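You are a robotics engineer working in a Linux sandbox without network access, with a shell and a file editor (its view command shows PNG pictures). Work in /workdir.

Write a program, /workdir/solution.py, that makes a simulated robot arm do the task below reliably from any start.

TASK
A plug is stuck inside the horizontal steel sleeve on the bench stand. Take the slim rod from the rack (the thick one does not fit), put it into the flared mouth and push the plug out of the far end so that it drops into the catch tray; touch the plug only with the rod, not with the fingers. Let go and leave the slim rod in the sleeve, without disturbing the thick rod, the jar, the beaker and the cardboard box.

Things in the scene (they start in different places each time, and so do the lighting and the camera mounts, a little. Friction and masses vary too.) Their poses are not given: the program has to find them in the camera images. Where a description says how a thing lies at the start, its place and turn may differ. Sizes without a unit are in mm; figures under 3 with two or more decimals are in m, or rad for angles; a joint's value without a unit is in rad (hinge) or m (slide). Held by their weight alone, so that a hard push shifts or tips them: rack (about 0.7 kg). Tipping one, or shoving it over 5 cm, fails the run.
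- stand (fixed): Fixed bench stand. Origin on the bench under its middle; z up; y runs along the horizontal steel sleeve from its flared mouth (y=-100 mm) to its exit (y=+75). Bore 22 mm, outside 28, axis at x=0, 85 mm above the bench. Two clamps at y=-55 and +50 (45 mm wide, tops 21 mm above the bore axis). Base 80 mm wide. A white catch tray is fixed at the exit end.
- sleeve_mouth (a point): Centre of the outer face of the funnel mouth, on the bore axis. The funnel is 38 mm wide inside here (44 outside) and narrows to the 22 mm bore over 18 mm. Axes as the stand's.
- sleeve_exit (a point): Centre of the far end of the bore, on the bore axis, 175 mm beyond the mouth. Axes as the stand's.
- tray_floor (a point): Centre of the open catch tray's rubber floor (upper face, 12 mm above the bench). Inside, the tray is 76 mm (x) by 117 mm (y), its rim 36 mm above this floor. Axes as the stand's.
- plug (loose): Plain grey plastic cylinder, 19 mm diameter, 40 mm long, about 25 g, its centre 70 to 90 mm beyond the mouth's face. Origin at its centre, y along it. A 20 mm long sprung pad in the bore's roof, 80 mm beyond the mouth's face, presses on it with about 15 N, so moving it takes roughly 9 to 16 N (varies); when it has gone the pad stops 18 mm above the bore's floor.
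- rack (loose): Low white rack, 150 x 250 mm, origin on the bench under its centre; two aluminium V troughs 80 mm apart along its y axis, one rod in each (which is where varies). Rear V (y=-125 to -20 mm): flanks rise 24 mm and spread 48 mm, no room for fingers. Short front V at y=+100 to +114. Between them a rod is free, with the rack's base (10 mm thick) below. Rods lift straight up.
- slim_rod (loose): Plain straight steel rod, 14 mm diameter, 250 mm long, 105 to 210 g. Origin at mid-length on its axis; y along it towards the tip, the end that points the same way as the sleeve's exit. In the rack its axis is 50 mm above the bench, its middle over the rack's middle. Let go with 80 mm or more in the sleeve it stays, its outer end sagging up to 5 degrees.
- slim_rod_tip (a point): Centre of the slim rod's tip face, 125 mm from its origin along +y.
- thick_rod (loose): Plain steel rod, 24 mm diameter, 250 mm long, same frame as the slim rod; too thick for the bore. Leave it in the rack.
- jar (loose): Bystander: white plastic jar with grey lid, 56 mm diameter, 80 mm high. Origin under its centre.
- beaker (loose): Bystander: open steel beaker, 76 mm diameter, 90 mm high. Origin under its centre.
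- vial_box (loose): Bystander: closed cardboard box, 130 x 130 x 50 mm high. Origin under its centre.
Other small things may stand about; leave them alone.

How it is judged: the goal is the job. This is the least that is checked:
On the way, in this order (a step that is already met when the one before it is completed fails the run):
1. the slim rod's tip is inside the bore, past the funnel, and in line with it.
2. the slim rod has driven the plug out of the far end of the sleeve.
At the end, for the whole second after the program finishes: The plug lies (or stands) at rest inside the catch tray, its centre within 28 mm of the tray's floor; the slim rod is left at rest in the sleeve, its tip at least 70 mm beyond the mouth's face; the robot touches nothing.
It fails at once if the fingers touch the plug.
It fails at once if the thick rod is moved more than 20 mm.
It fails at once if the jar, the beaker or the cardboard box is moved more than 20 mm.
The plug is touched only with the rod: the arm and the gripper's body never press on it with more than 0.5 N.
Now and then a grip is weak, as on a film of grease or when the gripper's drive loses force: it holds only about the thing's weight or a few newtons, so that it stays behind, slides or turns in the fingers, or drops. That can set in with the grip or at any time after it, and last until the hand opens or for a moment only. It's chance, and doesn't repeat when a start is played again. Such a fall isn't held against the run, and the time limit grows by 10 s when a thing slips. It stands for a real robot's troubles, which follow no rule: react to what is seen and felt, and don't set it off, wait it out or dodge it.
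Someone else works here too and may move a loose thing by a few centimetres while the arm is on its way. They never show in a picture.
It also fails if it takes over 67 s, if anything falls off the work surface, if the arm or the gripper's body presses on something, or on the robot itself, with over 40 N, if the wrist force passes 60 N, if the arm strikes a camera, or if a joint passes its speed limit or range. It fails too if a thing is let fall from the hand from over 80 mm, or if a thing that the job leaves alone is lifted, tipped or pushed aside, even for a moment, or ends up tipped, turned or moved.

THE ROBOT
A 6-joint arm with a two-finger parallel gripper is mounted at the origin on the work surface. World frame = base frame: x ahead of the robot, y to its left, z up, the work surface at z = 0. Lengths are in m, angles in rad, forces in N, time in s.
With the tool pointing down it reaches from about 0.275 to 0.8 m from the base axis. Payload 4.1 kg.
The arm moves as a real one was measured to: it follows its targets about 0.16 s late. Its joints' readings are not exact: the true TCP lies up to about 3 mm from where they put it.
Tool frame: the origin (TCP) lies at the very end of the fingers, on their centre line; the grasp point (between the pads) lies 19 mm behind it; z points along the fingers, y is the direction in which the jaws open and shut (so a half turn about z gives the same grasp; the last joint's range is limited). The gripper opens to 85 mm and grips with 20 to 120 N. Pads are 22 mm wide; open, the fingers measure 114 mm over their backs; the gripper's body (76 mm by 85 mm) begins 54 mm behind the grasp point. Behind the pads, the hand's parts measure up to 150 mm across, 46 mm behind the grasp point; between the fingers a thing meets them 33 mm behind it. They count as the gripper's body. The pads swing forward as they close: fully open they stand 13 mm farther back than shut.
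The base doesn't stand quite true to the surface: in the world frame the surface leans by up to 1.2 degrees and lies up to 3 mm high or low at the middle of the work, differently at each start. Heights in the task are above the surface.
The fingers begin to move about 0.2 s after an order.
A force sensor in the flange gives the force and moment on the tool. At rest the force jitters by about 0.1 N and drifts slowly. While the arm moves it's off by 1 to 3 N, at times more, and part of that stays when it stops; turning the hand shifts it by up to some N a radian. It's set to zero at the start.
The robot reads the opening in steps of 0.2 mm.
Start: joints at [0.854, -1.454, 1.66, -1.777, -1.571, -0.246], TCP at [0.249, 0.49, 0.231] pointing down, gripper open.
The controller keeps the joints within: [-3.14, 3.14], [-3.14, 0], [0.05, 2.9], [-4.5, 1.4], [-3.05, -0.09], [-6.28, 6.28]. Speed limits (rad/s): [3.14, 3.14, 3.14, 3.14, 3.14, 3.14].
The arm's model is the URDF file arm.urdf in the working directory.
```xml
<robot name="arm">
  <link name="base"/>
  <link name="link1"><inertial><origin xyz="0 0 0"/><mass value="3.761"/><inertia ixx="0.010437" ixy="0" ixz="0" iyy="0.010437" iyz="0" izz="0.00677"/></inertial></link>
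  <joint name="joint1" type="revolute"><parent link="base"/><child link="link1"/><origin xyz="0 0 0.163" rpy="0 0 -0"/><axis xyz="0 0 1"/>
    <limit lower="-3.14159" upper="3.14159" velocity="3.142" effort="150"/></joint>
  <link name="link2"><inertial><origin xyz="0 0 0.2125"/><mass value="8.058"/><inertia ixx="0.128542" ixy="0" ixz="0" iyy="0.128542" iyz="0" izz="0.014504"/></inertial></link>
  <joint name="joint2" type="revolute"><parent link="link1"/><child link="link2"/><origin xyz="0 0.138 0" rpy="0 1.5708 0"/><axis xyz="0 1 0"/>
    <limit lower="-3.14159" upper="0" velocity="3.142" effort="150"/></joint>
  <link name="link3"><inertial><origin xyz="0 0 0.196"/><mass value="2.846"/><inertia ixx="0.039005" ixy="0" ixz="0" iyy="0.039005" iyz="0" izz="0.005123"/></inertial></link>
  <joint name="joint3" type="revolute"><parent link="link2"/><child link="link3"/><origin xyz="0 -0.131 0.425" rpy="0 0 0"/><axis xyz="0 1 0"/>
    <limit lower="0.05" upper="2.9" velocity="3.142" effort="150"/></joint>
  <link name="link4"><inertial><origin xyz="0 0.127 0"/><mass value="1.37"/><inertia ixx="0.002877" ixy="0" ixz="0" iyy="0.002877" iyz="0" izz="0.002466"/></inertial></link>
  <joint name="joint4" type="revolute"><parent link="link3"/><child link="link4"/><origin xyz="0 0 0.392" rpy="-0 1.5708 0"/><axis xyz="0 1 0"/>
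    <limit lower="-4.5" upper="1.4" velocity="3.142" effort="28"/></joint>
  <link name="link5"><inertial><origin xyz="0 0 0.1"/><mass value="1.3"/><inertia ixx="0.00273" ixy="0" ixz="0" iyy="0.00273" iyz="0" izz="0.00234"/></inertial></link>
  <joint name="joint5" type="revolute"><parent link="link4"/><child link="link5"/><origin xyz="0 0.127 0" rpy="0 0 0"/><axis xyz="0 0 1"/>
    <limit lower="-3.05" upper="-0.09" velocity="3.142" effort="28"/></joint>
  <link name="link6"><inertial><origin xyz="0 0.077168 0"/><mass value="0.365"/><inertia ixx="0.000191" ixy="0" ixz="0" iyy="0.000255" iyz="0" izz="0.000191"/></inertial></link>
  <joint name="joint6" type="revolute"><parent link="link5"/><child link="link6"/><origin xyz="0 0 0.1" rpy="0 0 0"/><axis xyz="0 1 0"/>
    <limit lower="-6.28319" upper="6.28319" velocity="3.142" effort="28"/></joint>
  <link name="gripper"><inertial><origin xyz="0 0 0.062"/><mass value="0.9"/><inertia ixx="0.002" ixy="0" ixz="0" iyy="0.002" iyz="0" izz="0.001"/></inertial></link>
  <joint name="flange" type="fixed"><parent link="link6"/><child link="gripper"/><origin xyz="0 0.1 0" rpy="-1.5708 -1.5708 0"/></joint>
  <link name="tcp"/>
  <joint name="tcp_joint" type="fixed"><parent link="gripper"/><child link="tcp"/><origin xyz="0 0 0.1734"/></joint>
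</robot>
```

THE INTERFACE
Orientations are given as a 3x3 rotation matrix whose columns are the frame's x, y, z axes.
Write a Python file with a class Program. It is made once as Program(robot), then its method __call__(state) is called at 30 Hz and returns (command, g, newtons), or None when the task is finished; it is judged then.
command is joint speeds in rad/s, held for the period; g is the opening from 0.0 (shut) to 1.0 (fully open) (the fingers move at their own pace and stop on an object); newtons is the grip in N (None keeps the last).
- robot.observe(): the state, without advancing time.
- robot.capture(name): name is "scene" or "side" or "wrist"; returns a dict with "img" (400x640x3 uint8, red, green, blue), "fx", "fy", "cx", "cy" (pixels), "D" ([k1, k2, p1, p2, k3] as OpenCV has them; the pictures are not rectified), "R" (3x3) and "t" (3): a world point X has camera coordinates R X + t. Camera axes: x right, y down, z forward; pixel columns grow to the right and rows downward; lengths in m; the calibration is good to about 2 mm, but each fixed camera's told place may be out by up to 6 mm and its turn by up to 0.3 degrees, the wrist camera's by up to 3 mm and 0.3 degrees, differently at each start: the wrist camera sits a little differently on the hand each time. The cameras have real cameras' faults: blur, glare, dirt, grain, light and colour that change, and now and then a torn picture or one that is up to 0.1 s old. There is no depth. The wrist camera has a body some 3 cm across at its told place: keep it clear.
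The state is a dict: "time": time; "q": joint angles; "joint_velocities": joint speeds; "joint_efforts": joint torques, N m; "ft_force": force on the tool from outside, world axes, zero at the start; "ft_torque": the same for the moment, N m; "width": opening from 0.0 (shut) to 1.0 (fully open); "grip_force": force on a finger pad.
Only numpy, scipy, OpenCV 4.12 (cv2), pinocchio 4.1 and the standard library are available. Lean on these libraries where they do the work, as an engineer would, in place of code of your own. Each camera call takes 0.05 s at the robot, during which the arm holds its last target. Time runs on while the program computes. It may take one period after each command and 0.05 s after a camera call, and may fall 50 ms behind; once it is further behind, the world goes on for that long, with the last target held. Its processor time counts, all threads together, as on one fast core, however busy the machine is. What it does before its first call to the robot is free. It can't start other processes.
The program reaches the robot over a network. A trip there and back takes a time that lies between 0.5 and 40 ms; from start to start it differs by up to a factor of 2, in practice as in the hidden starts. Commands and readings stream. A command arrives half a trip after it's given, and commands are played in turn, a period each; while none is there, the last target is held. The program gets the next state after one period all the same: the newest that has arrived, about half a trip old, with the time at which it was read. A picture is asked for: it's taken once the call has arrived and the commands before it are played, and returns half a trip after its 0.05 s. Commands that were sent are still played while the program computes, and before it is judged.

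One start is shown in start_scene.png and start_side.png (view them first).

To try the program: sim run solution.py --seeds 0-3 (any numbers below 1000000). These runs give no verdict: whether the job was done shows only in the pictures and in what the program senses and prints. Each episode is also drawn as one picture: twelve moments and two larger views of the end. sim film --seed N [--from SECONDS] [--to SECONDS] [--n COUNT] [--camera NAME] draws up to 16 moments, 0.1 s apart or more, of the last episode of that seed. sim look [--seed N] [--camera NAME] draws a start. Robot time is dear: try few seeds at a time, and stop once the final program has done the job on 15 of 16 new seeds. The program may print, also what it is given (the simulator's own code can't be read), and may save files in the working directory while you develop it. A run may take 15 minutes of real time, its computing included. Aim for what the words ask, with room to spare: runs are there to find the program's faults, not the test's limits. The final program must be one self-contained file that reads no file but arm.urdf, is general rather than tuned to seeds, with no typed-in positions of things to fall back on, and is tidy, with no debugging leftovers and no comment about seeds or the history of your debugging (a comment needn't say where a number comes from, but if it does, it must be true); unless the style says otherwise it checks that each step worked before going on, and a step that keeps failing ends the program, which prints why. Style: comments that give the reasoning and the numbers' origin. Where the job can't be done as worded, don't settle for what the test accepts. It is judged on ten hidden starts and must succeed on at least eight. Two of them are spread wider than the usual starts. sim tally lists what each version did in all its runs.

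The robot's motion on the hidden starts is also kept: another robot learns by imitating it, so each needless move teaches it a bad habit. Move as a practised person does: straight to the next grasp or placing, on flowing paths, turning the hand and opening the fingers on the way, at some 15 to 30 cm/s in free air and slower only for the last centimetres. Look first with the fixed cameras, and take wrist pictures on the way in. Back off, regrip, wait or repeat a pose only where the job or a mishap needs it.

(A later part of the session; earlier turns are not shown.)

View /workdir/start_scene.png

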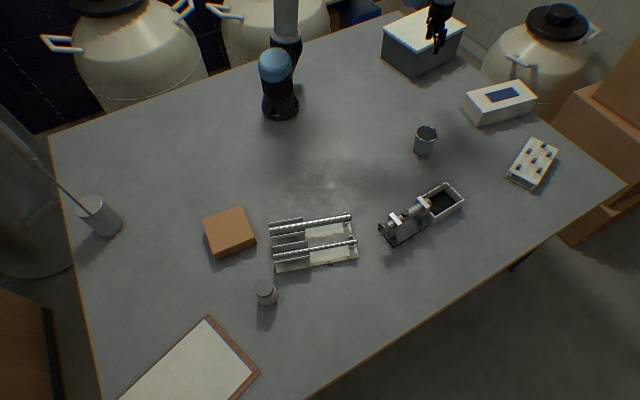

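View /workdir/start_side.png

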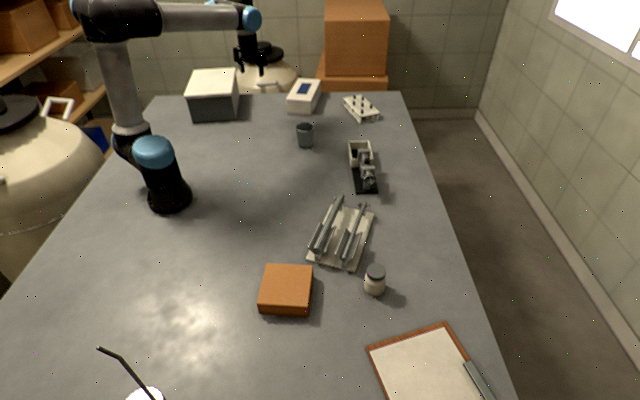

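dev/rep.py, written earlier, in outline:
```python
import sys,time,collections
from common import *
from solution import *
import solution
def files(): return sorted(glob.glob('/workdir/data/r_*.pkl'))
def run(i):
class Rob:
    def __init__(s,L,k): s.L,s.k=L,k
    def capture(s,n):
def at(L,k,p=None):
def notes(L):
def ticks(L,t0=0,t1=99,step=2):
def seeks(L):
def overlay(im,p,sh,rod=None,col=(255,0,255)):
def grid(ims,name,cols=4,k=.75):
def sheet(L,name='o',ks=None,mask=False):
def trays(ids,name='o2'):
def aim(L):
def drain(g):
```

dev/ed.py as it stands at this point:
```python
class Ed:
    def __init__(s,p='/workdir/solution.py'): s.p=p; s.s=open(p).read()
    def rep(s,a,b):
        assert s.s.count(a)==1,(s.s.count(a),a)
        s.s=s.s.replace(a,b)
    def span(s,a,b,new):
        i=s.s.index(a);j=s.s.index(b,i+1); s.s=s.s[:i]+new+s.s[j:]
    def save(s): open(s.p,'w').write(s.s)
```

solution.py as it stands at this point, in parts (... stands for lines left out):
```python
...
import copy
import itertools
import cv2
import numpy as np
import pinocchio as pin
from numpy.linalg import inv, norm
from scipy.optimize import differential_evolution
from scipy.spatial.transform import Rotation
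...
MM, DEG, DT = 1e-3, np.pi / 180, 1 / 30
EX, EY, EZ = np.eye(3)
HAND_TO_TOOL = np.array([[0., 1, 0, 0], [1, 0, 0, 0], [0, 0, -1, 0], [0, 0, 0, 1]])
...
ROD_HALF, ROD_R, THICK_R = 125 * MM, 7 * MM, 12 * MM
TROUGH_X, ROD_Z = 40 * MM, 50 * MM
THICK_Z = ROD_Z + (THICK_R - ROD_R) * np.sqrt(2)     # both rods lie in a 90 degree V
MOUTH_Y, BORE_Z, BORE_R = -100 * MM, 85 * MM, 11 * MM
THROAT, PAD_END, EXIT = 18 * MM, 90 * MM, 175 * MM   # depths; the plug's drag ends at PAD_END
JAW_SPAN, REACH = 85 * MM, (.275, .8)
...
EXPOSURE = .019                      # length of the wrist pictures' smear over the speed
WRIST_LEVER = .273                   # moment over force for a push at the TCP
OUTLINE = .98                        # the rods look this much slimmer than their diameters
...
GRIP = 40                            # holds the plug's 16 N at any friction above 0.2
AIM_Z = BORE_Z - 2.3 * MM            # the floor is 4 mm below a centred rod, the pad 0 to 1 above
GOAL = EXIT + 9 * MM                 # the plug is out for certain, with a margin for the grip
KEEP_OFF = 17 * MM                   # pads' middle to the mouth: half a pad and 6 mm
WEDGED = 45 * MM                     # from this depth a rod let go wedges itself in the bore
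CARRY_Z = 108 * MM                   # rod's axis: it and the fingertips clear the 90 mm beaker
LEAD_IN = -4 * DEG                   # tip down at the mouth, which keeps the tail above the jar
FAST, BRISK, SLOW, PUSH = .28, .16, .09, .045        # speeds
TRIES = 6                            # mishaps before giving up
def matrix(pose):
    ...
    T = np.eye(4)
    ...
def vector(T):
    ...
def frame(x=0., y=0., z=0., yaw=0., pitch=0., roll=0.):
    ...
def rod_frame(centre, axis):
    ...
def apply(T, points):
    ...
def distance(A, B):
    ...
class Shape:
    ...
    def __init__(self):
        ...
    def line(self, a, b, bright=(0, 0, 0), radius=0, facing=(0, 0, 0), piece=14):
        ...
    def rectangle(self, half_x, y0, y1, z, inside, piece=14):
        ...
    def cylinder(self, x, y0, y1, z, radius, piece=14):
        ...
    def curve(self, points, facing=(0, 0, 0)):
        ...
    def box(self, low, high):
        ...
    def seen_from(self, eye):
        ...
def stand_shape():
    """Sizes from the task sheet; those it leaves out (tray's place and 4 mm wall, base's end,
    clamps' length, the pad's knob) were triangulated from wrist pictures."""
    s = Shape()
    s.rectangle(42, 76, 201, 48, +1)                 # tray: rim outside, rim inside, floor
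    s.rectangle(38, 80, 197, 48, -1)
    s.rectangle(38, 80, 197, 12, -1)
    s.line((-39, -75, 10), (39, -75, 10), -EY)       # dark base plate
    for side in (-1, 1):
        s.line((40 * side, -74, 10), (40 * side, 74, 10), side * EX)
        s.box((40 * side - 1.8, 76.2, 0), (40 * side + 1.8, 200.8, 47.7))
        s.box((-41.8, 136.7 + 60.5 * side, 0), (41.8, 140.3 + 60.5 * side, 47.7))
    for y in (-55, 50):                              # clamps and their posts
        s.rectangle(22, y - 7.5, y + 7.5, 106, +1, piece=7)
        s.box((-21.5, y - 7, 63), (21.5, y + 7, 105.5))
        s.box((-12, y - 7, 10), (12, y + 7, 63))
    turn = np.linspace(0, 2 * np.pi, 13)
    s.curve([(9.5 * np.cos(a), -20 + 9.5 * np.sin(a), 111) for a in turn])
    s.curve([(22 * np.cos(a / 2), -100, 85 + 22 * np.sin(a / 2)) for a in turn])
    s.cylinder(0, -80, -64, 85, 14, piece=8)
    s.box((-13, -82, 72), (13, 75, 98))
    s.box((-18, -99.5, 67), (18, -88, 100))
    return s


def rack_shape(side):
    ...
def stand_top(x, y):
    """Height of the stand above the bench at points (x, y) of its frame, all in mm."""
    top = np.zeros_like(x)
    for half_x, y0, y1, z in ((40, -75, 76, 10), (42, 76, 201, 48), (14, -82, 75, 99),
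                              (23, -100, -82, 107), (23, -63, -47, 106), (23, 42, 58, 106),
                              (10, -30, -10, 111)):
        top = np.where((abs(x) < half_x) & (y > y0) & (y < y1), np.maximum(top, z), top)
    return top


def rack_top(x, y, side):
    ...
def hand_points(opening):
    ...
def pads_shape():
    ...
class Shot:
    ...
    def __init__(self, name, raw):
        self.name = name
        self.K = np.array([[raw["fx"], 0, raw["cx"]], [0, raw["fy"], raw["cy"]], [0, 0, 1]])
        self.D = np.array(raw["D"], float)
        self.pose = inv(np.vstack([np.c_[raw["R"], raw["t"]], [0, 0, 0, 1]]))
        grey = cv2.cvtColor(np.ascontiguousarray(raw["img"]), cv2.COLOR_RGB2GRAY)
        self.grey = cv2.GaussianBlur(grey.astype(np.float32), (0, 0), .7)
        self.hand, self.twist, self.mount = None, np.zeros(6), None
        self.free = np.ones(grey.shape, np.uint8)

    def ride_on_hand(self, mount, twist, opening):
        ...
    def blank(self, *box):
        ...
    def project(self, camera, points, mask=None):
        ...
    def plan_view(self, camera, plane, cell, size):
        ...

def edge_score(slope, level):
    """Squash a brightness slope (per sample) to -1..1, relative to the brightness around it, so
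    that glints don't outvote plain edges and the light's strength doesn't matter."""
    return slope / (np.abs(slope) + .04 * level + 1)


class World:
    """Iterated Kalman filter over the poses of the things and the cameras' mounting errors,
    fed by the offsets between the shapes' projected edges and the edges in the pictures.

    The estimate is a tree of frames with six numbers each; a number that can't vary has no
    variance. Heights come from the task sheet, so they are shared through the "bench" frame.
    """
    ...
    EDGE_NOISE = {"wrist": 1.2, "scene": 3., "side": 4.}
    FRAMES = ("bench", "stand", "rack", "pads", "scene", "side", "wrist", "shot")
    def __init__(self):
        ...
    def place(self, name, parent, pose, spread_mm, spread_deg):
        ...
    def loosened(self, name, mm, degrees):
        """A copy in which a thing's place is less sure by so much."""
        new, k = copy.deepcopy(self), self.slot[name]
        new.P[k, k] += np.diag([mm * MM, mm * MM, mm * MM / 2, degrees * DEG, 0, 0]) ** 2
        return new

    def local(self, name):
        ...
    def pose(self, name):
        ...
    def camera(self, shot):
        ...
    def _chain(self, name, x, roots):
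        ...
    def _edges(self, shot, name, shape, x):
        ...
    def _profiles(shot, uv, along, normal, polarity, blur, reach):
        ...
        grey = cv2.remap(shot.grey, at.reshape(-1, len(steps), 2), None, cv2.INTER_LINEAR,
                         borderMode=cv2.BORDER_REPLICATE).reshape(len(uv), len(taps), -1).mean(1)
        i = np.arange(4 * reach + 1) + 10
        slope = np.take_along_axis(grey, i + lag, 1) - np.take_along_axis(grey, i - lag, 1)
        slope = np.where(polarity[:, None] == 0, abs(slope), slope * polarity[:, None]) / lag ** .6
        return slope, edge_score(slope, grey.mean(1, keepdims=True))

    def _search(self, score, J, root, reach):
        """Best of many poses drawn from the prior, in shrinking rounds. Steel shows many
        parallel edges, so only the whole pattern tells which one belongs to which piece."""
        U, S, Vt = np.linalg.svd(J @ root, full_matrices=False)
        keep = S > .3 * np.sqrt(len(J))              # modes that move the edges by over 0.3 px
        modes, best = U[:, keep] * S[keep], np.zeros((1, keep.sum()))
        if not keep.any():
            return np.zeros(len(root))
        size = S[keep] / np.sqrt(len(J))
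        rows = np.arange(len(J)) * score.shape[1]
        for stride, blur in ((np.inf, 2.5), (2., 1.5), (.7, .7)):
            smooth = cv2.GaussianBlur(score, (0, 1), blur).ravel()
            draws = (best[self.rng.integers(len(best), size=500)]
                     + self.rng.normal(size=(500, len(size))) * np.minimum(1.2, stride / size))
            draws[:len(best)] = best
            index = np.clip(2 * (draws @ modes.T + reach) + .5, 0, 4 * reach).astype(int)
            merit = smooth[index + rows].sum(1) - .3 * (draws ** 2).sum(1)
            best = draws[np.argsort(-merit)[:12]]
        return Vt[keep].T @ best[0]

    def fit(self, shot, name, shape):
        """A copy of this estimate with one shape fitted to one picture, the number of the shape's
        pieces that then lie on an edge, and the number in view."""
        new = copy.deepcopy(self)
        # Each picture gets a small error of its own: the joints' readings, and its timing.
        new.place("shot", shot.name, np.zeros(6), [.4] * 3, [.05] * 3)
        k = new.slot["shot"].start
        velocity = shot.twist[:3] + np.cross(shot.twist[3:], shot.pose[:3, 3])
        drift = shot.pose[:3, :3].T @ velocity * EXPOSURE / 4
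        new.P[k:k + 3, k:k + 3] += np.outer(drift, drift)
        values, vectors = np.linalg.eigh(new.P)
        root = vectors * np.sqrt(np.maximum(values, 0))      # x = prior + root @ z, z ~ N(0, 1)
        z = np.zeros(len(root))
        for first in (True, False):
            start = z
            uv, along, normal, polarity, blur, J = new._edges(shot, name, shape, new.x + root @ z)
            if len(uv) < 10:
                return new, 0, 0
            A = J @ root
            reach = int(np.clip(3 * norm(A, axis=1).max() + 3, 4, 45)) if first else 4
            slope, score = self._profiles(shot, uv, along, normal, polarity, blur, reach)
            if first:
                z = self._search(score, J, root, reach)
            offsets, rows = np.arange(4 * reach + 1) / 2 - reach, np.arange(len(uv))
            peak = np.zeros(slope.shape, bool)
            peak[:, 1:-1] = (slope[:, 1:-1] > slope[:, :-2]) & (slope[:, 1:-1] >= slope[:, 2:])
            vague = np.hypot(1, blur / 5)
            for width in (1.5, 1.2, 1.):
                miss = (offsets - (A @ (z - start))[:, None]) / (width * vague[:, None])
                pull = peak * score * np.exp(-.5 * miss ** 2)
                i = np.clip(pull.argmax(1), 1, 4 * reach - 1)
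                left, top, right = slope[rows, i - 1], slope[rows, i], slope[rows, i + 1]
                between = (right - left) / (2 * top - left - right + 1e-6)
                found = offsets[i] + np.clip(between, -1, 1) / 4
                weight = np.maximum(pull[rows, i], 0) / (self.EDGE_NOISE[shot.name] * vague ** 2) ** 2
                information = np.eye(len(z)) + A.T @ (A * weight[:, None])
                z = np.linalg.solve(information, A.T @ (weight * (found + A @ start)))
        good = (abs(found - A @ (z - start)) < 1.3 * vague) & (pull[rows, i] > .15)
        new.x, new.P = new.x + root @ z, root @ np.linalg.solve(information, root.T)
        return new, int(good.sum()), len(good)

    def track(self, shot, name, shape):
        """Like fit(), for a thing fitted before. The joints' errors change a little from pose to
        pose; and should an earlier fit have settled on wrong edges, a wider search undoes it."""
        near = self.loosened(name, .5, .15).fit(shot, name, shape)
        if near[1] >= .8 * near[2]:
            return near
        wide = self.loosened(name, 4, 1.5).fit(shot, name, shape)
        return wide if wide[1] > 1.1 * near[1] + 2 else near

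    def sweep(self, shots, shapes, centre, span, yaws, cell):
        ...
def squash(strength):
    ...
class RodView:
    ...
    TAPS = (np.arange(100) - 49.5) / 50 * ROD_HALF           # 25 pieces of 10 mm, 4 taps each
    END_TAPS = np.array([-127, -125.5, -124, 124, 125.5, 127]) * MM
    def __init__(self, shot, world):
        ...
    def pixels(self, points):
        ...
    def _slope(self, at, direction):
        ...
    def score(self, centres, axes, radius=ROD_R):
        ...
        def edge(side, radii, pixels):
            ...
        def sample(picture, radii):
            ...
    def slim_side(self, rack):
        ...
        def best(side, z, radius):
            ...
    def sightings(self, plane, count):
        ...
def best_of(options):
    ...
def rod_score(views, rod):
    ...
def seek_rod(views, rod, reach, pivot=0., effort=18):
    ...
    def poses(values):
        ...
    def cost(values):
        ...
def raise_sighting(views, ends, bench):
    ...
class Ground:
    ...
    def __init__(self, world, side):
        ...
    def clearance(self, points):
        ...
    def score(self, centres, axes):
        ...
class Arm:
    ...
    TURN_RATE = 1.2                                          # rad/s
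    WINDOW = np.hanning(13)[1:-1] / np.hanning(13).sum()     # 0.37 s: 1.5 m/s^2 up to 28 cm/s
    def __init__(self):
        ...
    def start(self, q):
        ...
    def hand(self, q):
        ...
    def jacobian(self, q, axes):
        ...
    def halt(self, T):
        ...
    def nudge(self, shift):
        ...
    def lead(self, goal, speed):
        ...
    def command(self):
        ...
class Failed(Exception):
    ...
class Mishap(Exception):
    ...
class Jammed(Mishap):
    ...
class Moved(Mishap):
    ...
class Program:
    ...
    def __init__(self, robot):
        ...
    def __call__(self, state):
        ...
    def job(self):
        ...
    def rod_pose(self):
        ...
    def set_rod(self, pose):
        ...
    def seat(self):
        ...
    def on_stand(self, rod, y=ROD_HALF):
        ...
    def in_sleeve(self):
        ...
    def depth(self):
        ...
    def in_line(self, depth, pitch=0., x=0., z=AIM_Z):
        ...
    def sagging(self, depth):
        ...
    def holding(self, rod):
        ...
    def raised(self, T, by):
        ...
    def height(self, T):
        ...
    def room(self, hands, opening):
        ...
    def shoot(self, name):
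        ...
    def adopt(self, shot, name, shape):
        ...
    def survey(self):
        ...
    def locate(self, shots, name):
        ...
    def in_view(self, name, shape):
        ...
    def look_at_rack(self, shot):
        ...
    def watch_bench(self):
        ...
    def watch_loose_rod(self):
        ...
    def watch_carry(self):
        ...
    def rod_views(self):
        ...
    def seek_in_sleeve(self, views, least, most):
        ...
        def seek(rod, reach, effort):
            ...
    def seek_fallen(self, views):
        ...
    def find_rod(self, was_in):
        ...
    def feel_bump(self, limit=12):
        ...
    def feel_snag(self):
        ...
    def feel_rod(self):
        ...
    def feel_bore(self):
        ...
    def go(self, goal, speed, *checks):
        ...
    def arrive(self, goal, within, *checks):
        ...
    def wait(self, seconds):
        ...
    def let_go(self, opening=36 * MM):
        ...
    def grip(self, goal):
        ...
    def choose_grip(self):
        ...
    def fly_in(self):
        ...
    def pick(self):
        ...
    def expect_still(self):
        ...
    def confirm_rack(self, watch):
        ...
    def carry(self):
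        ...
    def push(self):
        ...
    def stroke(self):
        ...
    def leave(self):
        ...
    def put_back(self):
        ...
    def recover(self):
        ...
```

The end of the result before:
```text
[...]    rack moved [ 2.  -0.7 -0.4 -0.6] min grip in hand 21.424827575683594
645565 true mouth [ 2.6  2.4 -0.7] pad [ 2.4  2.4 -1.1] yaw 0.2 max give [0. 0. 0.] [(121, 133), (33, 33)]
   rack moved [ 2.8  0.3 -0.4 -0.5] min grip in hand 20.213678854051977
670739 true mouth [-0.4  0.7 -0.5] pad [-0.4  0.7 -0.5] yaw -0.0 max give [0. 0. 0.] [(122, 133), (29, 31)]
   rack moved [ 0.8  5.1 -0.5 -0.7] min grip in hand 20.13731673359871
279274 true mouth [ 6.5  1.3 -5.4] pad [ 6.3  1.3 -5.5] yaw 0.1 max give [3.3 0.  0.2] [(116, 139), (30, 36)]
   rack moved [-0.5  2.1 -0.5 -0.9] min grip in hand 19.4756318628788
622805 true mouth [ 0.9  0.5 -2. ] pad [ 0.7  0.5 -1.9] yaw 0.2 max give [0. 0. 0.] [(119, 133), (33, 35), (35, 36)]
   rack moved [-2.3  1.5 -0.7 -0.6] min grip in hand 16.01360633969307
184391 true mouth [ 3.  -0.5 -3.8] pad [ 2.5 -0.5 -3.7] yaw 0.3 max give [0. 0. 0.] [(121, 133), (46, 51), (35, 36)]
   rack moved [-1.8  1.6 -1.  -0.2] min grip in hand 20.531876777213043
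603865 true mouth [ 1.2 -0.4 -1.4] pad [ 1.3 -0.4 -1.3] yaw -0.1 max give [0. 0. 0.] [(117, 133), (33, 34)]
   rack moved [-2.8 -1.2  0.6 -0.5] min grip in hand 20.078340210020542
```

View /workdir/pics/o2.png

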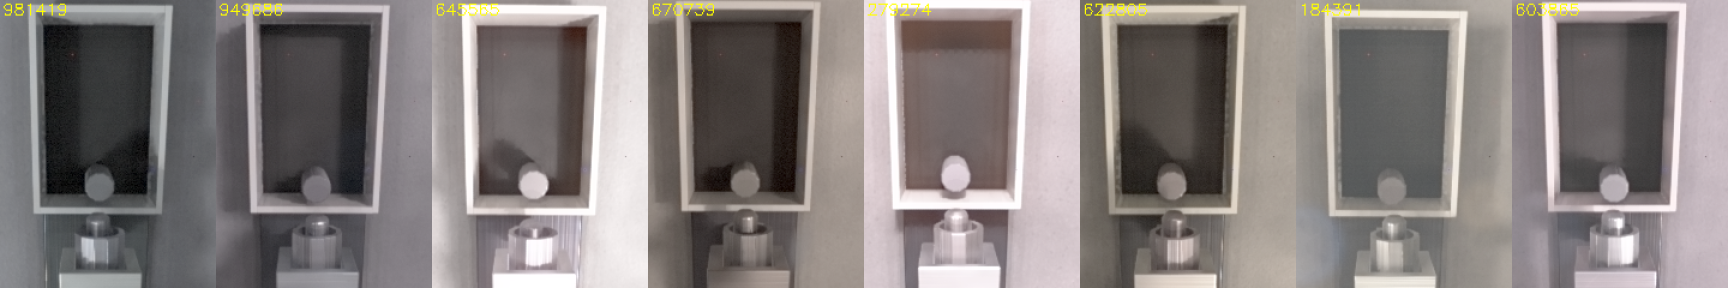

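```bash
cd /workdir/dev; cat > t11.py <<'E'
from rep import *
from scipy.optimize import least_squares
np.set_printoptions(precision=2)
# bundle: shared dimensions + per-run stand pose + camera offset, from the pictures at rest
def pts(D):
    cw,cl,c1,c2,ro,ri,t0,t1,w0,fz,bw,by,bz,kr,kz,ky,mr,my=D;P=[];T=[];N=[]
    def add(p,t,n):P.append(p);T.append(t);N.append(n)
    for y in(c1,c2):
        for s in(-1,1):
            for d in(-3,3):add((s*cw,y+d,106),EY,'cw')
            for d in(-12,0,12):add((d,y+s*cl,106),EX,'cl')
    for s in(-1,1):
        for y in(100,135,170):add((s*ro,y,48),EY,'ro');add((s*ri,y,48),EY,'ri');add((s*ri,y,fz),EY,'fl')
        for y in(-60,-30,0,30,60):add((s*bw,y,bz),EY,'bw')
        add((s*27,t0,48),EX,'t0');add((s*27,t1,48),EX,'t1');add((s*27,t0+w0,48),EX,'t0i');add((s*27,t1-w0,48),EX,'t1i');add((s*27,t0+w0,fz),EX,'f0');add((s*27,t1-w0,fz),EX,'f1');add((s*33,by,bz),EX,'by')
    for a in np.arange(8)*np.pi/4+.3:add((kr*np.cos(a),ky+kr*np.sin(a),kz),(-np.sin(a),np.cos(a),0),'knob')
    for a in np.linspace(.5,2.64,6):add((mr*np.cos(a),my,85+mr*np.sin(a)),(-np.sin(a),0,np.cos(a)),'mouth')
    return np.array(P)*MM,np.array(T,float),np.array(N)
names='cw cl c1 c2 ro ri t0 t1 w0 fz bw by bz kr kz ky mr my'.split()
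D0=np.array([22,7.5,-55,50,42,38,76,201,4,12,40,-75,10,9.5,111,-20,22,-100.]);obs=[];runs=0
for f in range(len(files())):
    L=run(f);m=[s for n,s in L['marks'] if n=='stroke']
    if not any(n=='leave' for n,s in L['marks']): continue
    p=at(L,m[-1]['n']);w=p.world.loosened('stand',5,2)
    ks=[k for k in range(m[0]['n'],len(L['caps'])) if L['caps'][k][0]=='wrist' and abs(L['caps'][k][2]['joint_velocities']).max()<.06][::-1]
    for k in ks: w=w.track(at(L,k).shoot('wrist'),'stand',p.stand_shape)[0]
    S=w.pose('stand')
    for k in ks:
        sh=at(L,k).shoot('wrist');w2=w.track(sh,'stand',p.stand_shape)[0];cam=w2.camera(sh)@matrix(w2.local('shot'));S2=w2.pose('stand')
        P,T,N=pts(D0);sp=Shape();sp.boxes=p.stand_shape.boxes;sp.rows=np.c_[P,T*.002,np.zeros((len(P),7))];seen=sp.seen_from(apply(inv(S2),cam[:3,3]))[3]
        uv,J,ins=sh.project(cam,apply(S2,P),sh.free);ok=seen&ins
        al=np.einsum('nij,nj->ni',J,T@S2[:3,:3].T*.001);n=al[:,::-1]*[1,-1];n/=norm(n,axis=1,keepdims=True)
        sl,sc=World._profiles(sh,uv.clip(-99,999),al*2,n,np.zeros(len(uv)),np.zeros(len(uv)),3);i=sl.argmax(1);r=np.arange(len(i));ok&=(i>0)&(i<12)&(sc[r,i]>.3);i=i.clip(1,11)
        o=i/2-3+(sl[r,i+1]-sl[r,i-1])/(2*sl[r,i]-sl[r,i+1]-sl[r,i-1]+1e-6)/4
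        obs.append((runs,sh,w.camera(sh),S,uv+n*o[:,None],n,ok))
    runs+=1
def res(x,raw=False):
    D=x[:18];P,T,N=pts(D);E=x[18:18+9*runs].reshape(-1,9);Q=x[18+9*runs:].reshape(-1,3);out=[]
    for (r,sh,cam,S,uv,n,ok),q in zip(obs,Q):
        e=E[r];out.append(((sh.project(cam@frame(*q*MM,*e[6:]*DEG),apply(S@matrix(e[:6]/U),P[ok]))[0]-uv[ok])*n[ok]).sum(1)/.5)
    if raw: return out,N
    sig=np.full(18,3.);sig[[2]]=.05
    return np.concatenate(out+[(D-D0)/sig,(E/[5,5,5,2,.5,.5,.15,.15,.15]).ravel(),Q.ravel()/.3])
r=least_squares(res,np.r_[D0,np.zeros(9*runs+3*len(obs))],loss='soft_l1',max_nfev=12)
print(dict(zip(names,np.round(r.x[:18],2).tolist())));print(r.x[18:18+9*runs].reshape(-1,9)[:,:6])
out,N=res(r.x,True);print(np.median(abs(np.concatenate(out)))*.5)
E
time OMP_NUM_THREADS=1 python3 t11.py;  python3 -c "
from rep import *
L=run('279274');notes(L);sheet(L);ticks(L,7.6,10,4)"
```

View /workdir/pics/o.png

```text
0 0.00 pads 36 36 bench [0. 0. 0.] stand [0. 0. 0. 0.] rack [0. 0. 0. 0.] cam [ 1.6  2.5 -0.7]
1 0.00 stand 130 132 bench [ 0.2  0.2 -0.2] stand [100.5   1.4   0.    0.8] rack [0. 0. 0. 0.] cam [ 1.6  2.5 -0.7]
2 0.00 stand 101 134 bench [-0.2  0.3 -0.1] stand [99.9  0.8 -0.   0.7] rack [-0.  0. -0.  0.] cam [ 1.6  2.5 -0.7]
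2 0.00 stand 103 135 bench [-0.1  0.3 -0.1] stand [99.4  0.2 -0.2  0.4] rack [0. 0. 0. 0.] cam [ 1.6  2.5 -0.7]
1 0.00 rack 132 146 bench [-0.3  0.3 -0.2] stand [99.   0.7 -0.   0.7] rack [-121.9  -89.3   -0.     3.6] cam [ 1.6  2.5 -0.7]
2 0.00 rack 163 172 bench [-0.4  0.4 -0.3] stand [99.2  0.6  0.   0.7] rack [-122.5  -89.8   -0.     3.6] cam [ 1.6  2.5 -0.7]
3 1.81 stand 28 71 bench [-0.1  0.5 -0.5] stand [100.9  -2.5   0.1   0.8] rack [-122.   -90.5   -0.     3.5] cam [ 1.6  2.5 -0.7]
3 1.81 stand 39 71 bench [-0.1  0.4 -0.7] stand [97.6  1.8  0.4 -0.1] rack [-122.9  -89.2   -0.     3.6] cam [ 1.6  2.5 -0.6]
4 2.26 stand 42 92 bench [-0.3  0.4 -1. ] stand [97.6  2.   0.3 -0.3] rack [-122.9  -88.9   -0.     3.6] cam [ 1.6  2.5 -0.6]
4 2.26 stand 43 92 bench [-0.3  0.4 -1. ] stand [97.7  2.1  0.5 -0.4] rack [-123.   -88.8   -0.     3.6] cam [ 1.7  2.5 -0.7]
5 2.68 stand 49 83 bench [ 1.3  0.5 -0.5] stand [97.   1.5  2.2 -0.3] rack [-122.8  -89.4   -0.     3.6] cam [ 1.4  2.3 -0.5]
5 2.68 stand 54 81 bench [ 1.1  0.5 -0.5] stand [96.   1.6  4.1 -0.5] rack [-123.   -89.3   -0.     3.6] cam [ 1.6  2.4 -0.5]
5 2.68 rack 64 78 bench [ 1.3  0.5 -0.6] stand [97.1  1.6  2.2 -0.2] rack [-122.7  -85.7    0.     2.8] cam [ 1.3  2.3 -0.5]
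6 3.13 stand 27 64 bench [ 1.4  0.5 -0.4] stand [95.7  1.   3.  -0.4] rack [-122.8  -85.7   -0.3    2.8] cam [ 1.4  2.3 -0.4]
6 3.13 stand 33 63 bench [ 1.4  0.5 -0.5] stand [93.6 -0.6  4.8 -0.3] rack [-122.7  -85.8   -0.2    2.8] cam [ 1.3  2.3 -0.4]
6 3.13 rack 111 127 bench [ 1.1  0.6 -0.5] stand [93.7 -0.4  5.1 -0.3] rack [-122.7  -86.5   -0.4    2.7] cam [ 1.3  2.3 -0.5]
7 3.58 rack 117 128 bench [ 1.   0.7 -0.7] stand [93.7 -0.3  5.2 -0.1] rack [-122.9  -87.7   -0.5    2.7] cam [ 1.3  2.2 -0.5]
8 4.03 rack 72 75 bench [ 0.9  0.7 -0.7] stand [93.7 -0.3  5.3 -0.2] rack [-123.   -87.8   -0.6    2.7] cam [ 1.3  2.2 -0.5]
8 4.15 rack 68 89 bench [ 0.3  0.7 -0.6] stand [93.7 -0.3  5.8 -0.2] rack [-122.3 -105.    -0.     2.7] cam [ 1.3  2.3 -0.5]
12 9.63 stand 16 29 bench [ 0.9  0.7 -0.6] stand [93.1  1.3  5.7 -0.1] rack [-123.1  -87.7   -0.6    2.7] cam [ 1.3  2.4 -0.5]
12 9.63 stand 33 37 bench [ 0.8  0.8 -0.6] stand [100.2   1.3   0.7  -0.2] rack [-123.1  -87.7   -0.5    2.7] cam [ 1.3  2.3 -0.5]
14 13.38 stand 126 132 bench [ 0.7  0.8 -0.6] stand [100.1   1.3   0.8  -0.1] rack [-123.1  -87.7   -0.4    2.7] cam [ 1.3  2.4 -0.5]
15 13.38 stand 79 137 bench [ 0.9  0.8 -0.6] stand [100.1   1.3   0.5  -0.2] rack [-123.1  -87.7   -0.6    2.7] cam [ 1.3  2.3 -0.5]
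7.63 [0.1 0. ] [   0.1 -205.6   73.2] [ 0.2 21.9 82.6] F [ 3.  -3.  -2.2] M [-72 -93 -40] w 12.5 g 42
7.77 [0.5 0. ] [   0.3 -197.7   71.4] [ 0.3 29.7 82.6] F [ 3.5 -1.2 -4.2] M [ -34 -103  -46] w 12.5 g 42
7.90 [1. 0.] [   0.6 -190.    69.6] [ 0.6 37.2 82.6] F [ 3.8 -2.6 -3.1] M [ -38 -104  -43] w 12.5 g 42
8.03 [1.4 0. ] [   0.9 -182.9   68.4] [ 1.  44.2 82.5] F [ 4.4 -2.3 -2.3] M [ -42 -101  -42] w 12.5 g 42
8.17 [1.8 0. ] [   1.3 -176.4   68. ] [ 1.4 50.6 82.6] F [ 2.9 -1.7 -4.1] M [-41 -97 -38] w 12.5 g 41
8.30 [2.1 0. ] [   1.7 -170.3   67.8] [ 1.7 56.7 82.5] F [ 2.6 -2.2 -4. ] M [-41 -90 -34] w 12.5 g 41
8.43 [2.4 0. ] [   2.1 -164.3   67.8] [ 2.1 62.7 82.5] F [ 3.4 -1.6 -4.2] M [-51 -92 -29] w 12.5 g 41
8.57 [2.8 0. ] [   2.4 -159.1   67.9] [ 2.5 68.  82.5] F [ 2.4 -8.1 -4.8] M [-203  -82  -25] w 12.5 g 41
8.70 [3. 0.] [   2.7 -153.1   67.9] [ 2.8 73.9 82.5] F [ 2.9 -7.8 -4.1] M [-198  -76  -23] w 12.5 g 41
8.83 [3.2 0. ] [   2.9 -147.1   67.8] [ 3.  79.9 82.4] F [ 3.  -8.6 -3.9] M [-188  -51  -15] w 12.5 g 40
8.97 [3.2 0. ] [   3.  -141.    67.7] [ 3.1 86.  82.4] F [ 0.9 -6.3 -4.4] M [-178  -38  -13] w 12.5 g 40
9.10 [3.2 0. ] [   3.  -134.5   67.5] [ 3.1 92.5 82.3] F [ 1.2 -0.6 -4.8] M [-43 -35  -9] w 12.5 g 40
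9.23 [ 3.2 -0. ] [   3.  -128.3   67.4] [ 3.1 98.7 82.3] F [ 2.  -1.7 -5.4] M [-50 -39  -8] w 12.5 g 40
9.37 [ 3.2 -0.2] [   3.1 -122.6   67.4] [  3.1 104.4  82.2] F [ 1.  -1.5 -5.6] M [-52 -44  -9] w 12.5 g 40
9.50 [ 3.3 -0.2] [   3.  -118.7   67.3] [  3.3 107.6  85.8] F [ 1.  -2.2 -5. ] M [-52 -40  -7] w 12.5 g 40
9.63 [0. 0.] [  -3.4 -118.9   72.2] [  0.  107.6  86. ] F [ 1.3 -2.  -5.5] M [-53 -38  -6] w 12.5 g 40
9.82 [0. 0.] [  -3.2 -118.7   72.6] [  0.  107.6  86. ] F [-0.4 -0.7 -0.1] M [ 0  2 -2] w 33.1 g 0
9.95 [0. 0.] [  -3.  -121.7   72.4] [  0.  107.6  86. ] F [-0.5  0.8  0.8] M [ 7  2 -2] w 35.9 g 0
Traceback (most recent call last):
  File "/workdir/dev/t11.py", line 44, in <module>
    r=least_squares(res,np.r_[D0,np.zeros(9*runs+3*len(obs))],loss='soft_l1',max_nfev=12)
  File "/workdir/dev/t11.py", line 40, in res
    e=E[r];out.append(((sh.project(cam@frame(*q*MM,*e[6:]*DEG),apply(S@matrix(e[:6]/U),P[ok]))[0]-uv[ok])*n[ok]).sum(1)/.5)
                        ~~~~~~~~~~^^^^^^^^^^^^^^^^^^^^^^^^^^^^^^^^^^^^^^^^^^^^^^^^^^^^^^^^^^^^
  File "/workdir/solution.py", line 259, in project
    uv = uv[:, 0]
         ~~^^^^^^
TypeError: 'NoneType' object is not subscriptable

real	0m6.363s
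user	0m5.717s
sys	0m0.579s
```

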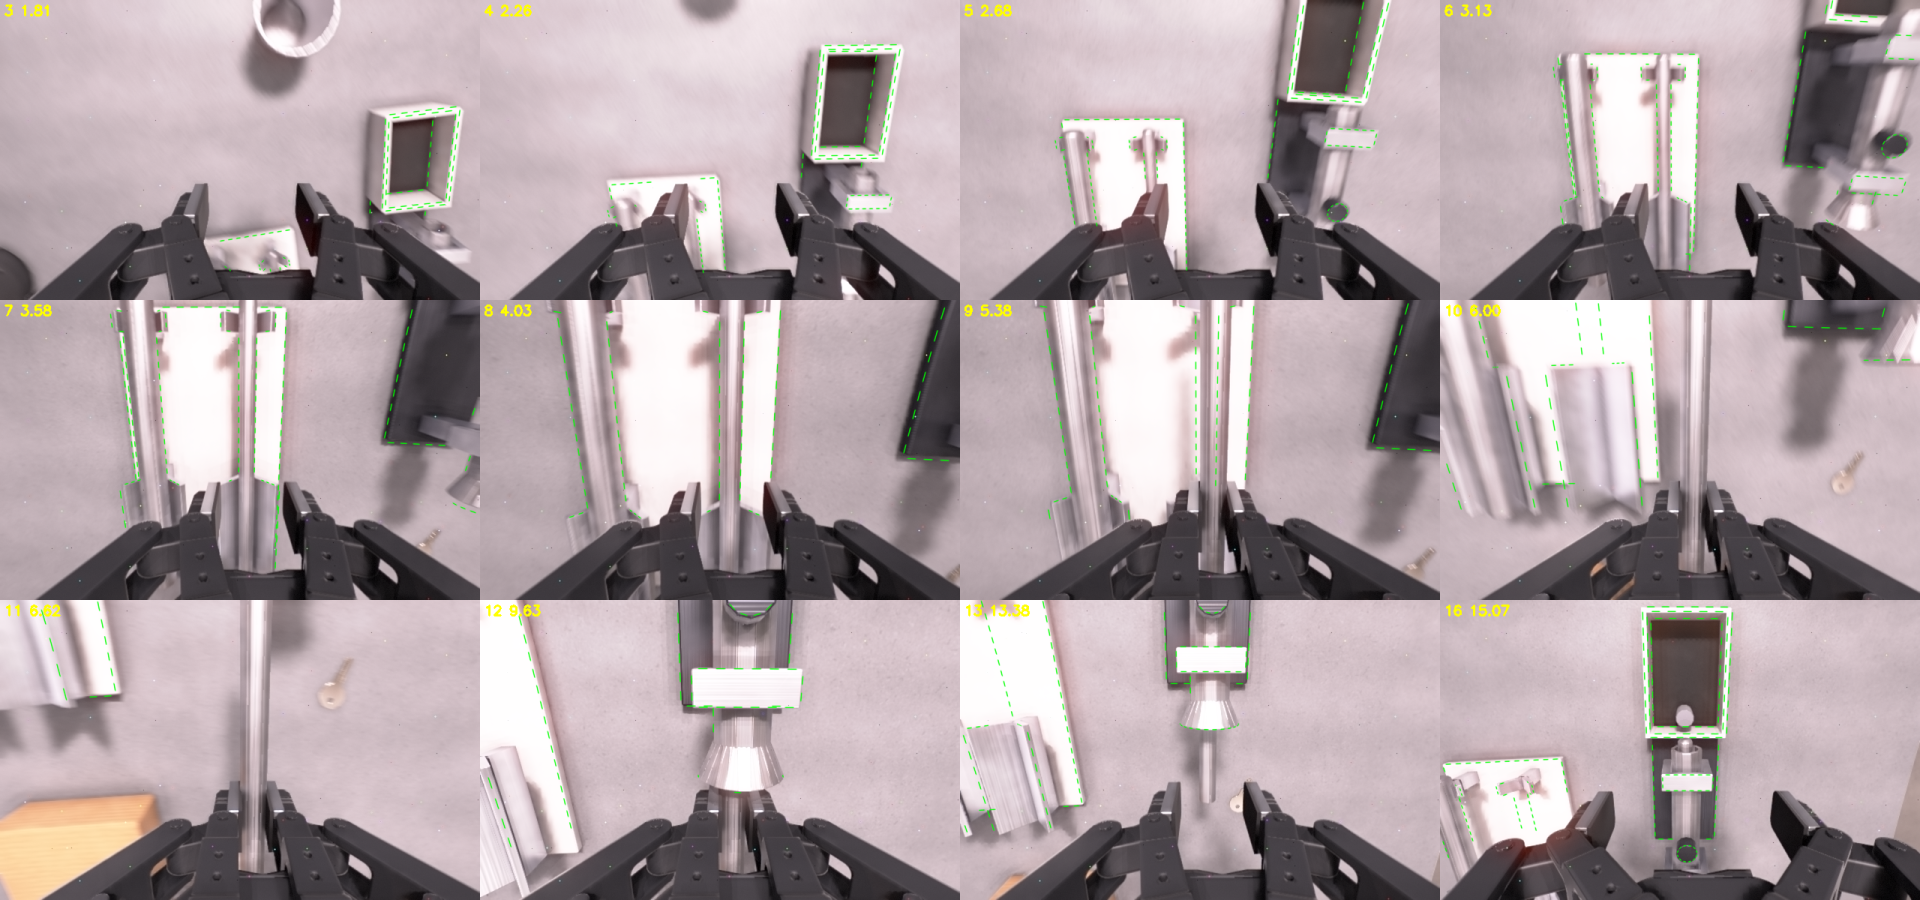

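```bash
cd /workdir/dev; sed -i 's/^        obs.append((runs/        if ok.sum()>8: obs.append((runs/' t11.py; time OMP_NUM_THREADS=1 python3 t11.py
```

```text
{'cw': 22.1, 'cl': 7.5, 'c1': -54.99, 'c2': 50.22, 'ro': 42.13, 'ri': 37.77, 't0': 75.87, 't1': 201.27, 'w0': 4.28, 'fz': 7.24, 'bw': 39.78, 'by': -74.63, 'bz': 10.87, 'kr': 9.67, 'kz': 111.95, 'ky': -19.87, 'mr': 22.08, 'my': -99.65}
[[ 0.15  0.16 -0.36  0.13  0.08 -0.14]
 [ 0.13  0.23 -0.25  0.02  0.09 -0.01]
 [ 0.07 -0.03  0.18  0.06 -0.11 -0.16]
 [ 0.11  0.09 -0.11  0.03  0.25  0.05]
 [ 0.13 -0.03 -0.03  0.05 -0.06 -0.19]
 [ 0.48  0.39  0.05  0.22 -0.02 -0.21]
 [ 0.06  0.22 -0.18  0.19 -0.02 -0.24]
 [ 0.08  0.08  0.02 -0.01 -0.    0.01]
 [ 0.02  0.01 -0.17 -0.02 -0.04  0.03]
 [-0.    0.05 -0.16  0.03  0.09 -0.1 ]
 [ 0.07  0.05 -0.46  0.01  0.   -0.02]
 [ 0.07  0.3   0.03  0.09  0.14 -0.1 ]
 [ 0.09 -0.1   0.22  0.06 -0.09 -0.02]
 [ 0.08  0.17 -0.53  0.17  0.29 -0.04]]
0.2202839827807093

real	0m32.453s
user	0m31.738s
sys	0m0.637s
```

```bash
cd /workdir/dev; python3 - <<'E'
from ed import *
e=Ed()
e.rep('''    s.line((-39, -75, 10), (39, -75, 10), -EY)       # dark base plate
    for side in (-1, 1):
        s.line((40 * side, -74, 10), (40 * side, 74, 10), side * EX)
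''','''    for z, shown in ((10.5, -1), (.5, 1)):           # the dark base: where a side face shows,
        s.line((-39, -75, z), (39, -75, z), -EY, facing=-shown * EY)     # the outline is its foot
        for side in (-1, 1):
            s.line((40 * side, -74, z), (40 * side, 74, z), side * EX, facing=shown * side * EX)
    for side in (-1, 1):
''')
e.rep("-20 + 9.5 * np.sin(a), 111)","-20 + 9.5 * np.sin(a), 112)")
e.rep("(10, -30, -10, 111)","(10, -30, -10, 112)")
e.rep("np.diag([mm * MM, mm * MM, mm * MM / 2, degrees * DEG, 0, 0])","np.diag([mm * MM, mm * MM, O['z'] * MM, degrees * DEG, 0, 0])")
e.rep('''        z = np.zeros(len(root))
        for first in (True, False):
            start = z
''','''        root = np.c_[root, np.zeros((len(root), 2))]         # two more numbers for glare, below
        z = np.zeros(root.shape[1])
        for first in (True, False):
            start = np.r_[z[:-2], 0, 0]
''')
e.rep('''            A = J @ root
''','''            A = J @ root
            # Glare makes bright parts look bigger, and so nearer, the more so when smeared.
            A[:, -2:] = -polarity[:, None] * np.c_[np.full(len(blur), O['g']), O['b'] * blur]
''')
e.rep("z = self._search(score, J, root, reach)","z = self._search(score, A, reach)")
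e.rep("def _search(self, score, J, root, reach):","def _search(self, score, A, reach):")
e.rep("np.linalg.svd(J @ root,","np.linalg.svd(A,")
e.s=e.s.replace("np.sqrt(len(J))","np.sqrt(len(A))").replace("rows = np.arange(len(J))","rows = np.arange(len(A))")
e.rep("            return np.zeros(len(root))","            return np.zeros(A.shape[1])")
e.rep("class World:","O = dict(z=.15, g=.4, b=.1, n=.5, gam=1)\n\n\nclass World:")
e.rep("self.loosened(name, .5, .15)","self.loosened(name, O['n'], .3 * O['n'])")
e.rep("self.grey = cv2.GaussianBlur(grey.astype(np.float32), (0, 0), .7)","self.grey = cv2.GaussianBlur((grey.astype(np.float32) / 128) ** O['gam'] * 128 / O['gam'], (0, 0), .7)")
e.save()
E
cat > t12.py <<'E'
from rep import *
from multiprocessing import Pool
def truth(L):
    m=[s for n,s in L['marks'] if n=='stroke'];p=at(L,len(L['caps'])-1);w=p.world
    ks=[k for k in range(m[0]['n'],len(L['caps'])) if L['caps'][k][0]=='wrist' and abs(L['caps'][k][2]['joint_velocities']).max()<.06][::-1]
    w=w.loosened('stand',3,1);w.P[8,8]+=9e-6
    for k in ks: w=w.track(at(L,k).shoot('wrist'),'stand',p.stand_shape)[0]
    return w.pose('stand')@frame(*(-w.pose('stand')[:3,:3].T@(at(L,ks[-1]).shoot('wrist').pose[:3,:3]@w.local('wrist')[:3]))),ks
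def replay(L):
    p=Program(None);at(L,0,p);p.survey();end=[s['n'] for n,s in L['marks'] if n=='stroke'][0];car=[s['n'] for n,s in L['marks'] if n=='carry'][0]
    for k in range(3,end):
        at(L,k,p);n=p.in_view('stand',p.stand_shape);rk=p.in_view('rack',p.rack_shapes[p.side])>45 and k<car;sh=p.shoot('wrist')
        if k>=car: sh.blank(-9,9,-45,130,0,25)
        if n>(55 if k<car else 30):p.adopt(sh,'stand',p.stand_shape)
        if rk: p.world=p.world.track(sh,'rack',p.rack_shapes[L['snaps'][car]['side']])[0]
    return p
BASE=dict(O);RUNS=[i for i in range(len(files())) if [n for n,s in run(i)['marks'] if n in('leave','recover')][:1]==['leave']]
def one(a):
    i,opts=a;L=run(i);O.update(BASE);T,ks=truth(L);out=[]
    for o in opts:
        O.update(BASE);O.update(o);p=replay(L);S=p.world.pose('stand');S=S@frame(*(-S[:3,:3].T@(at(L,ks[-1]).shoot('wrist').pose[:3,:3]@p.world.local('wrist')[:3])));E=inv(S)@T
        out.append(np.r_[(apply(E,np.array([0,-.05,.085]))-[0,-.05,.085])*1e3,vector(E)[3]/DEG])
    return out
if __name__=='__main__':
    opts=eval(sys.argv[1]);R=np.array(Pool(4).map(one,[(i,opts) for i in RUNS]));np.set_printoptions(precision=2)
    for j,o in enumerate(opts): print(o,'mean',R[:,j].mean(0),'sd',R[:,j].std(0),'max',abs(R[:,j]).max(0))
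E
time OMP_NUM_THREADS=1 python3 t12.py "[{},dict(g=0.01,b=0.001),dict(g=.8,b=.2),dict(z=0),dict(z=.4),dict(n=.25),dict(n=1),dict(gam=1.6),dict(gam=2.2)]"
```

```text
{} mean [ 0.35  1.07 -0.27  0.12] sd [0.64 0.58 0.51 0.1 ] max [1.24 2.19 1.38 0.29]
{'g': 0.01, 'b': 0.001} mean [ 0.37  0.83 -0.45 -0.03] sd [0.91 0.92 0.84 0.18] max [2.43 3.04 2.1  0.33]
{'g': 0.8, 'b': 0.2} mean [ 0.36  1.14 -0.24  0.14] sd [0.62 0.48 0.49 0.1 ] max [1.3  2.1  1.34 0.3 ]
{'z': 0} mean [ 0.36  1.12 -0.3   0.14] sd [0.67 0.67 0.52 0.1 ] max [1.24 2.4  1.35 0.28]
{'z': 0.4} mean [ 0.24  1.09 -0.11  0.11] sd [0.62 0.59 0.61 0.1 ] max [1.11 2.34 1.47 0.29]
{'n': 0.25} mean [ 0.33  0.9  -0.27  0.07] sd [0.61 0.8  0.48 0.11] max [1.17 1.67 1.3  0.26]
{'n': 1} mean [ 0.27  0.87 -0.17  0.16] sd [0.65 0.86 0.55 0.11] max [1.26 2.65 1.29 0.38]
{'gam': 1.6} mean [ 0.44  1.06 -0.44  0.1 ] sd [0.67 0.65 0.47 0.1 ] max [1.5  2.62 1.58 0.26]
{'gam': 2.2} mean [ 0.65  0.92 -0.51  0.08] sd [1.07 0.6  0.54 0.1 ] max [3.53 2.13 1.7  0.25]

real	0m26.771s
user	1m33.323s
sys	0m1.530s
```

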